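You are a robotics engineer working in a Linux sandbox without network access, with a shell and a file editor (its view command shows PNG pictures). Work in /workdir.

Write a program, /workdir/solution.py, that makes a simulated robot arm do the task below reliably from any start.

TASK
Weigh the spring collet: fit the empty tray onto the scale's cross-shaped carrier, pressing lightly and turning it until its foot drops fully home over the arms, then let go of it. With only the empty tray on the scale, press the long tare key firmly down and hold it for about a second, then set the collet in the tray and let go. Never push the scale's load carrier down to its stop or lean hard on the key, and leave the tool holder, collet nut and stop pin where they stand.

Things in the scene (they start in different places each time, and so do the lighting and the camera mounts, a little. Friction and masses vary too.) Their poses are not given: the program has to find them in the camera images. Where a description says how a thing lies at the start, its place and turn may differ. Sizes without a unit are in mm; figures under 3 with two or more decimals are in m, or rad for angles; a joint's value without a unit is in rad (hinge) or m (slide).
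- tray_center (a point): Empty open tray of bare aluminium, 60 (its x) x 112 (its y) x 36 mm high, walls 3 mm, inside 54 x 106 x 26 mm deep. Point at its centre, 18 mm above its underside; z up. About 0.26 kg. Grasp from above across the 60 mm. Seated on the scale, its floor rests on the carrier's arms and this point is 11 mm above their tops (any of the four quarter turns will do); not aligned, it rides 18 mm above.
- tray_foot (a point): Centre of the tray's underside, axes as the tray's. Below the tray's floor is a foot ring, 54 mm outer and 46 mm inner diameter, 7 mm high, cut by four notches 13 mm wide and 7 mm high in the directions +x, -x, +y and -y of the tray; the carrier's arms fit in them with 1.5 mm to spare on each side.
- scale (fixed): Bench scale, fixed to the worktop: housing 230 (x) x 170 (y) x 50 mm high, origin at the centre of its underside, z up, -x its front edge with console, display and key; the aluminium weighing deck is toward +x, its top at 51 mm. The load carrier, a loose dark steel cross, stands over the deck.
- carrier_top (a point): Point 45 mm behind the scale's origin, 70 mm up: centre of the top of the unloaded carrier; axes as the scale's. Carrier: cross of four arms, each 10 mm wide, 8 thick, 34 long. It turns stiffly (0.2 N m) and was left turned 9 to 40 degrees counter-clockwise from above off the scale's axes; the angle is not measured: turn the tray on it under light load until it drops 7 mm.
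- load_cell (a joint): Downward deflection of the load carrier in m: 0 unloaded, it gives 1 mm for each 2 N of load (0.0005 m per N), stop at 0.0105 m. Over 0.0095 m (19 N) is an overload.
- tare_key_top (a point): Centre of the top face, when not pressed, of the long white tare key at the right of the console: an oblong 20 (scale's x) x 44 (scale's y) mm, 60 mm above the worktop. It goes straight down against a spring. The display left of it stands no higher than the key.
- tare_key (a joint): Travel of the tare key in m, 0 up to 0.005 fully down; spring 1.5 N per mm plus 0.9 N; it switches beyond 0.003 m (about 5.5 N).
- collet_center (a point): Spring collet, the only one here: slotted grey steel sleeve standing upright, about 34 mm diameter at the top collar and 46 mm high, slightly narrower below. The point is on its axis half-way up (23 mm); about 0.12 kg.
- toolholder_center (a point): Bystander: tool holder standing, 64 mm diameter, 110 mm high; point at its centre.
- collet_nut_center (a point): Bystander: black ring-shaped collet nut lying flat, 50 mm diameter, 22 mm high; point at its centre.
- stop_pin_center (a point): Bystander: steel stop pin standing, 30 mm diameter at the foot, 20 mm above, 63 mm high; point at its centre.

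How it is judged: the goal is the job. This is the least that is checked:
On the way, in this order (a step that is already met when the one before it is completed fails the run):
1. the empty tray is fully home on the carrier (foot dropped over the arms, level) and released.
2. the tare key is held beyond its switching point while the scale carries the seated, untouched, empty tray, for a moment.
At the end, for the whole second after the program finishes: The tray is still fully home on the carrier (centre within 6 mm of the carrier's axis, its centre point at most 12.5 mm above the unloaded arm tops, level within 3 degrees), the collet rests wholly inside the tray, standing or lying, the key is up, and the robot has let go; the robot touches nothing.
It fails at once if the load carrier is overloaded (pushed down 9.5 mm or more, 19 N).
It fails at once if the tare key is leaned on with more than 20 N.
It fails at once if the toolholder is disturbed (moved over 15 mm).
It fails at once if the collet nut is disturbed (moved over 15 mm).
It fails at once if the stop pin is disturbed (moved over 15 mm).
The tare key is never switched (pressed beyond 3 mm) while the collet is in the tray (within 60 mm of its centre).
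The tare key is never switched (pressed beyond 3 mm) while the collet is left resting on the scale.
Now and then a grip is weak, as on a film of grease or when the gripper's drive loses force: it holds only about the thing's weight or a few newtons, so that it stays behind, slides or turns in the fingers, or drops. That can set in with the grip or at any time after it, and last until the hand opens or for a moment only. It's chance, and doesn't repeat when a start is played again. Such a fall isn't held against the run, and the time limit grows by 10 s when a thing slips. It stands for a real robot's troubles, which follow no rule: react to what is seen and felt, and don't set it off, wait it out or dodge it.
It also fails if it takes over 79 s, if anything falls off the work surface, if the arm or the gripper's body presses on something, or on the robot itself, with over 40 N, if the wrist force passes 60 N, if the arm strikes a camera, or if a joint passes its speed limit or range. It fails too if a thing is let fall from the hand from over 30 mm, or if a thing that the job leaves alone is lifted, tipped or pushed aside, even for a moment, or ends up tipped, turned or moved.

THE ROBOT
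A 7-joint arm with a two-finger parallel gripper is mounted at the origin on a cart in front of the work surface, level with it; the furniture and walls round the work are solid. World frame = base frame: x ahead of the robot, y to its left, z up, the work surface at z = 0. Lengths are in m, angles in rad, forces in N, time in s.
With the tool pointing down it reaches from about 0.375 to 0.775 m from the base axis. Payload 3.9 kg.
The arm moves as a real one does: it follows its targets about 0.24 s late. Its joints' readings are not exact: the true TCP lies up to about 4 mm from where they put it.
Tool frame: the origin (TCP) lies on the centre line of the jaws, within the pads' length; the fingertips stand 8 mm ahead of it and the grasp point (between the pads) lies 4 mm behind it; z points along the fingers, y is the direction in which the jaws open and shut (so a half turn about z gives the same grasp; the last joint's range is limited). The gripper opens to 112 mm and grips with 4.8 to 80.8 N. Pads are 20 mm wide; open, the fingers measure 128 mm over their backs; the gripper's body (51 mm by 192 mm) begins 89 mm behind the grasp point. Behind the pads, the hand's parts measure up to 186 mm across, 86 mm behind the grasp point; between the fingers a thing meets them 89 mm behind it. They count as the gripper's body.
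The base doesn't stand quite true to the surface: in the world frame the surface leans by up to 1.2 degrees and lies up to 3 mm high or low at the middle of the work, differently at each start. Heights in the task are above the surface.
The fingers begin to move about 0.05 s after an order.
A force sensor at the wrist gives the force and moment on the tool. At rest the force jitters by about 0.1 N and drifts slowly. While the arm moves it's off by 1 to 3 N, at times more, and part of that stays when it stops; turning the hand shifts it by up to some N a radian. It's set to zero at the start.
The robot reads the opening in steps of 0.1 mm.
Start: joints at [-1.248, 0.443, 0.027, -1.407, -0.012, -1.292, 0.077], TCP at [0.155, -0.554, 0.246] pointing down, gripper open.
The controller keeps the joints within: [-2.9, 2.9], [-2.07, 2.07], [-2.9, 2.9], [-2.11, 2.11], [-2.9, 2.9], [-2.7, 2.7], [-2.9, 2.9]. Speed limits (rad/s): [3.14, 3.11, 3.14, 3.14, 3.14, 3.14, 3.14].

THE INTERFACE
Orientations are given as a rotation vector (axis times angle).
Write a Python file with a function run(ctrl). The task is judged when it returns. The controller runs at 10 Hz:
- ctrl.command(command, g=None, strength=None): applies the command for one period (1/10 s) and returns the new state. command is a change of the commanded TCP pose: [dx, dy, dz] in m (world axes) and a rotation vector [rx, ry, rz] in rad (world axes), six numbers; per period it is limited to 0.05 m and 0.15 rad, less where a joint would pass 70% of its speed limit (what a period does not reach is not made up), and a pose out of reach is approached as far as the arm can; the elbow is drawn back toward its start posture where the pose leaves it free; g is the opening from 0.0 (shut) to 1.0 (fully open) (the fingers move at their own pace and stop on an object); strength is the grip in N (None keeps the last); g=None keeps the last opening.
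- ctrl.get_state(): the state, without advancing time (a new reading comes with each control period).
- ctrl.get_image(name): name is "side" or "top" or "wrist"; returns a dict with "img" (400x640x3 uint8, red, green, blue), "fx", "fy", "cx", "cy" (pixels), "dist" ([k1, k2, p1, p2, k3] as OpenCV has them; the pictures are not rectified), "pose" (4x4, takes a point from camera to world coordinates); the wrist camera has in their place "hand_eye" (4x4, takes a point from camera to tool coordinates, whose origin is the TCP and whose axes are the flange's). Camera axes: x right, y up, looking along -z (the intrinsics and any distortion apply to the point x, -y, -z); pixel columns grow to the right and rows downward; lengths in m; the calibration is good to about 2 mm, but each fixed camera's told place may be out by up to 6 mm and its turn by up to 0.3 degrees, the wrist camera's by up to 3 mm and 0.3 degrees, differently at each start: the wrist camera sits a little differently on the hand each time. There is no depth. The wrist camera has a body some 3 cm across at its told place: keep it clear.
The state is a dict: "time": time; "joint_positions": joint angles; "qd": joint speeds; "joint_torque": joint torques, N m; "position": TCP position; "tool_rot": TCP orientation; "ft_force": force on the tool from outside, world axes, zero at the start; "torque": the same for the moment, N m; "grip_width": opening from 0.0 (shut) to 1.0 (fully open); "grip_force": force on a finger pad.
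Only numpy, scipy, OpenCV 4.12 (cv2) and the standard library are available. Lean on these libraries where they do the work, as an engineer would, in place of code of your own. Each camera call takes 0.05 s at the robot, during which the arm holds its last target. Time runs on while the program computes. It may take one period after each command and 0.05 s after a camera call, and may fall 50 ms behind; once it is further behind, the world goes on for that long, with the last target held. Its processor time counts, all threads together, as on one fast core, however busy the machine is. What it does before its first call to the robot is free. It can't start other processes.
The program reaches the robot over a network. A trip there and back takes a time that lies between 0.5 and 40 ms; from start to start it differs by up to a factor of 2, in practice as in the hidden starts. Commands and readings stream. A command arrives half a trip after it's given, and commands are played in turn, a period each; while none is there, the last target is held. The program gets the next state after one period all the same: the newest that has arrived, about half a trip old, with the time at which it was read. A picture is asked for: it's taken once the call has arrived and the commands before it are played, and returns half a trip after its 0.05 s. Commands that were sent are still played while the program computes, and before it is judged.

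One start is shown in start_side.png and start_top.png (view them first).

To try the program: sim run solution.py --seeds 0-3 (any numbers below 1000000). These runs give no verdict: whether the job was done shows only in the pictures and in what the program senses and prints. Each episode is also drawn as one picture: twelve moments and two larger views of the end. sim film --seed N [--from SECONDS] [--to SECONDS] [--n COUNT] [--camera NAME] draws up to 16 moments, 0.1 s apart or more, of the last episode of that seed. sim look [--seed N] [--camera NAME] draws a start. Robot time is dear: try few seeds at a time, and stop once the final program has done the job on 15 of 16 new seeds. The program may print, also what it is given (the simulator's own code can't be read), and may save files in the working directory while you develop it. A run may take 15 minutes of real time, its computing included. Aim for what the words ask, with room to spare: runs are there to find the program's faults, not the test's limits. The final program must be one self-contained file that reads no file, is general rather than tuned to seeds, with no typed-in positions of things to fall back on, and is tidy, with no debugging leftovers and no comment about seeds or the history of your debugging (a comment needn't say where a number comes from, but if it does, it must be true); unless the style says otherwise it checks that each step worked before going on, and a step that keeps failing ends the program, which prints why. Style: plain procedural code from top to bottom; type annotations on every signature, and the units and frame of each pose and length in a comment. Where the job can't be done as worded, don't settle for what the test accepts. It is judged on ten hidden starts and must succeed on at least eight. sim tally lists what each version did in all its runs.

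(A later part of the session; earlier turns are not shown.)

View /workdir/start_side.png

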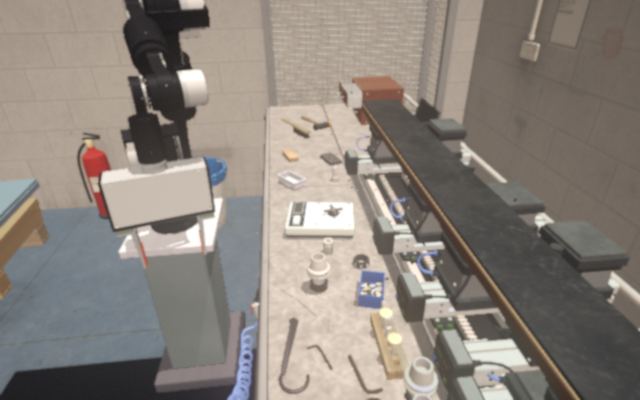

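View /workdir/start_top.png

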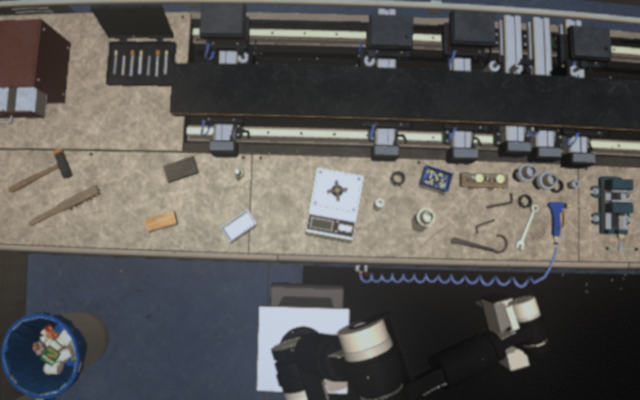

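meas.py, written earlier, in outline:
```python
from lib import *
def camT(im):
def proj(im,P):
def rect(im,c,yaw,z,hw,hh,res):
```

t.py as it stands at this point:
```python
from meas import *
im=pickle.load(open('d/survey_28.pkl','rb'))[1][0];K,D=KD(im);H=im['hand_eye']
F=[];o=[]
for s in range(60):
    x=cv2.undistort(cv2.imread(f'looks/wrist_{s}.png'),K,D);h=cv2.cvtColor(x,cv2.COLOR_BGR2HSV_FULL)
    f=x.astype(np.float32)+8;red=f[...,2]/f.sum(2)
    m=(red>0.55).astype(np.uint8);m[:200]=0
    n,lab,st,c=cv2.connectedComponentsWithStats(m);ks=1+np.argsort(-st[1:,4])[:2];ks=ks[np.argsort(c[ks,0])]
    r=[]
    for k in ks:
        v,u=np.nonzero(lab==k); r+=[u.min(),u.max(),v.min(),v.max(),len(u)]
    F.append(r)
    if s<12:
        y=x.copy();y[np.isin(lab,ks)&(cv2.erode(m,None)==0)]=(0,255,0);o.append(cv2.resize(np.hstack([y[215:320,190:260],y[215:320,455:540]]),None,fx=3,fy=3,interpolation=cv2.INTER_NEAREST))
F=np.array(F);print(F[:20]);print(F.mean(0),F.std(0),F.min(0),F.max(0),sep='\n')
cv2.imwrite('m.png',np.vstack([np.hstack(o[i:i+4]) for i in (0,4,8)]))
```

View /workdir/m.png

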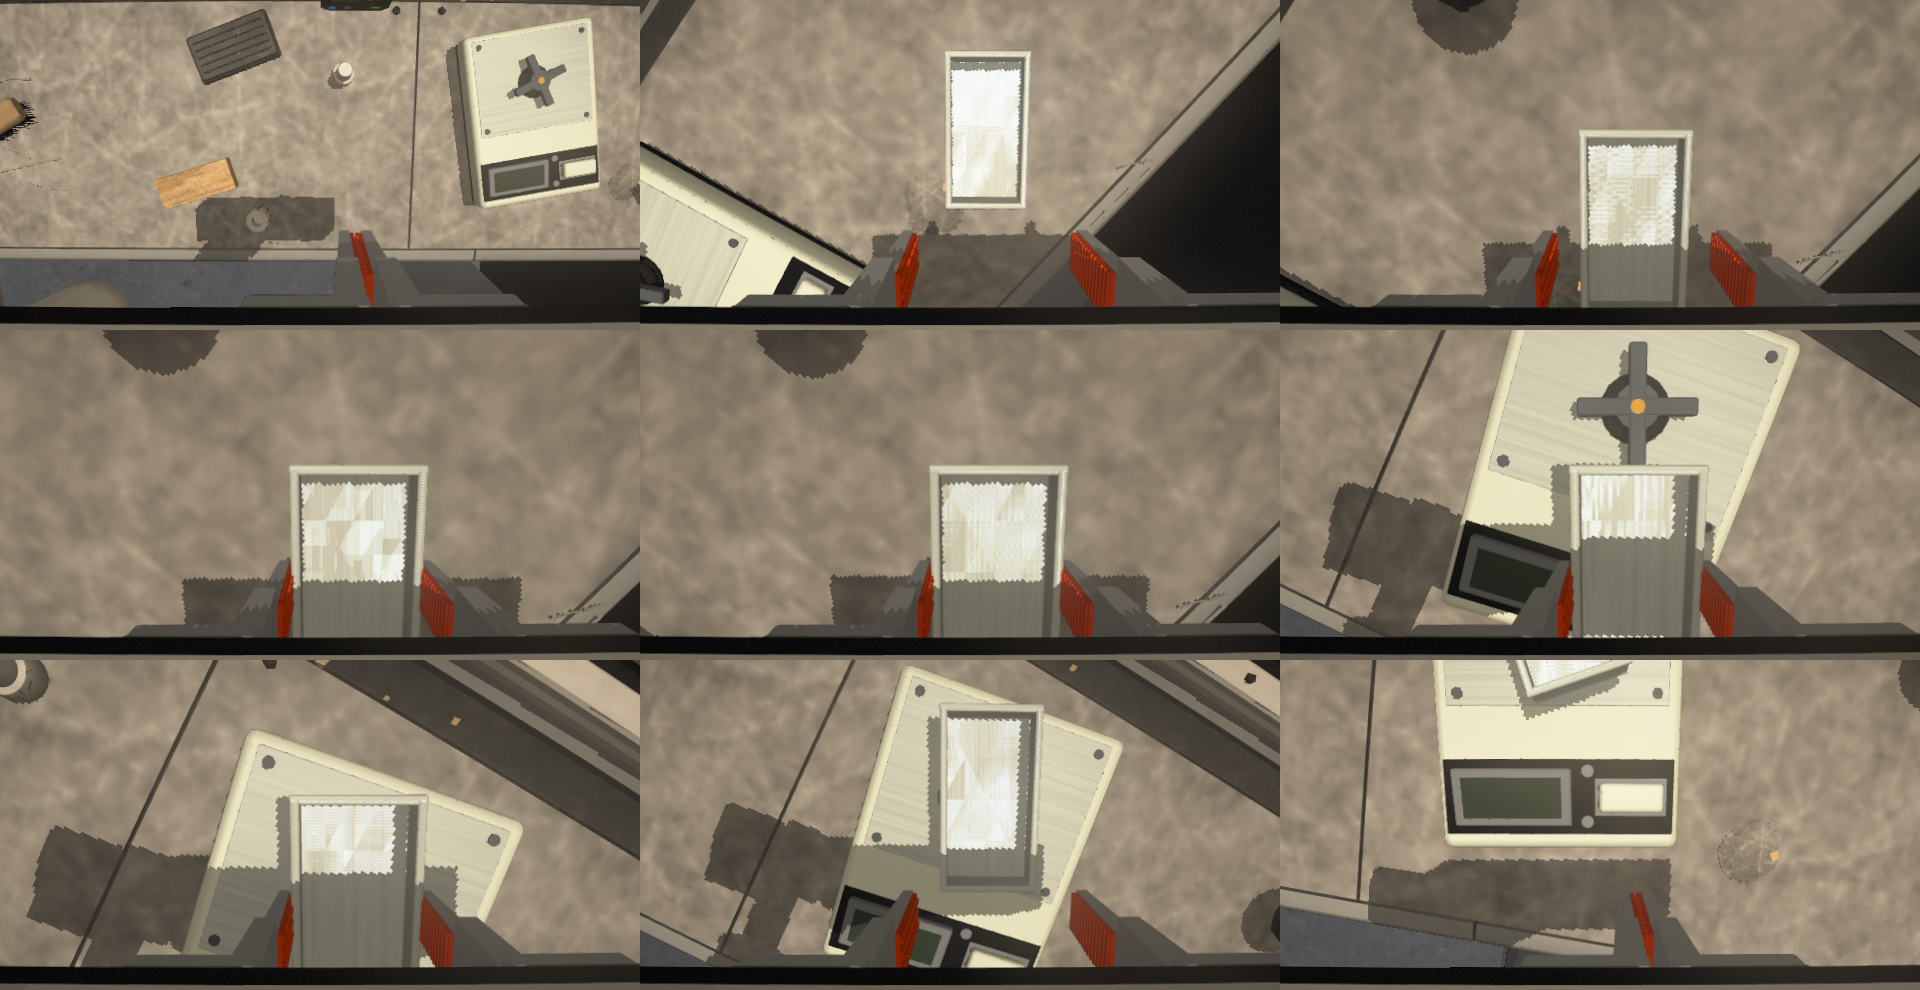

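```bash
cd /workdir; cat > t.py <<'E'
from meas import *
l,s=pickle.load(open('d/p1.pkl','rb'))
cv2.imwrite('m.png',np.hstack([cv2.resize(s[1]['img'][90:330,260:460,::-1],None,fx=4,fy=4,interpolation=cv2.INTER_CUBIC),cv2.resize(s[0]['img'][60:300,200:440,::-1],None,fx=4,fy=4,interpolation=cv2.INTER_CUBIC)]))
t=s[0]
for z in (.05,.1,.15): print(z,back(t,t['pose'],[(160+555/2.5,120+88/2.5),(160+135/2.5,120+88/2.5),(160+555/2.5,120+60/2.5)],z))
sd=s[1];T=np.linalg.inv(sd['pose']);K,D=KD(sd)
im=cv2.imread('m.png')
for y in (-.25,.32):
  for z in (0,.05,.1,.15,.2):
    c=(T@[.675,y,z,1])[:3]*[1,-1,-1];u=cv2.projectPoints(c[None],np.zeros(3),np.zeros(3),K,D)[0].ravel();cv2.circle(im,(int((u[0]-260)*4),int((u[1]-90)*4)),4,(0,0,255),-1)
cv2.imwrite('m.png',im)
E
python3 t.py
```

View /workdir/m.png

```text
0.05 [[ 0.6672 -0.269   0.05  ]
 [ 0.6783  0.3078  0.05  ]
 [ 0.706  -0.2701  0.05  ]]
0.1 [[ 0.6602 -0.261   0.1   ]
 [ 0.6709  0.2975  0.1   ]
 [ 0.6977 -0.2621  0.1   ]]
0.15 [[ 0.6531 -0.2531  0.15  ]
 [ 0.6635  0.2873  0.15  ]
 [ 0.6894 -0.2541  0.15  ]]
```

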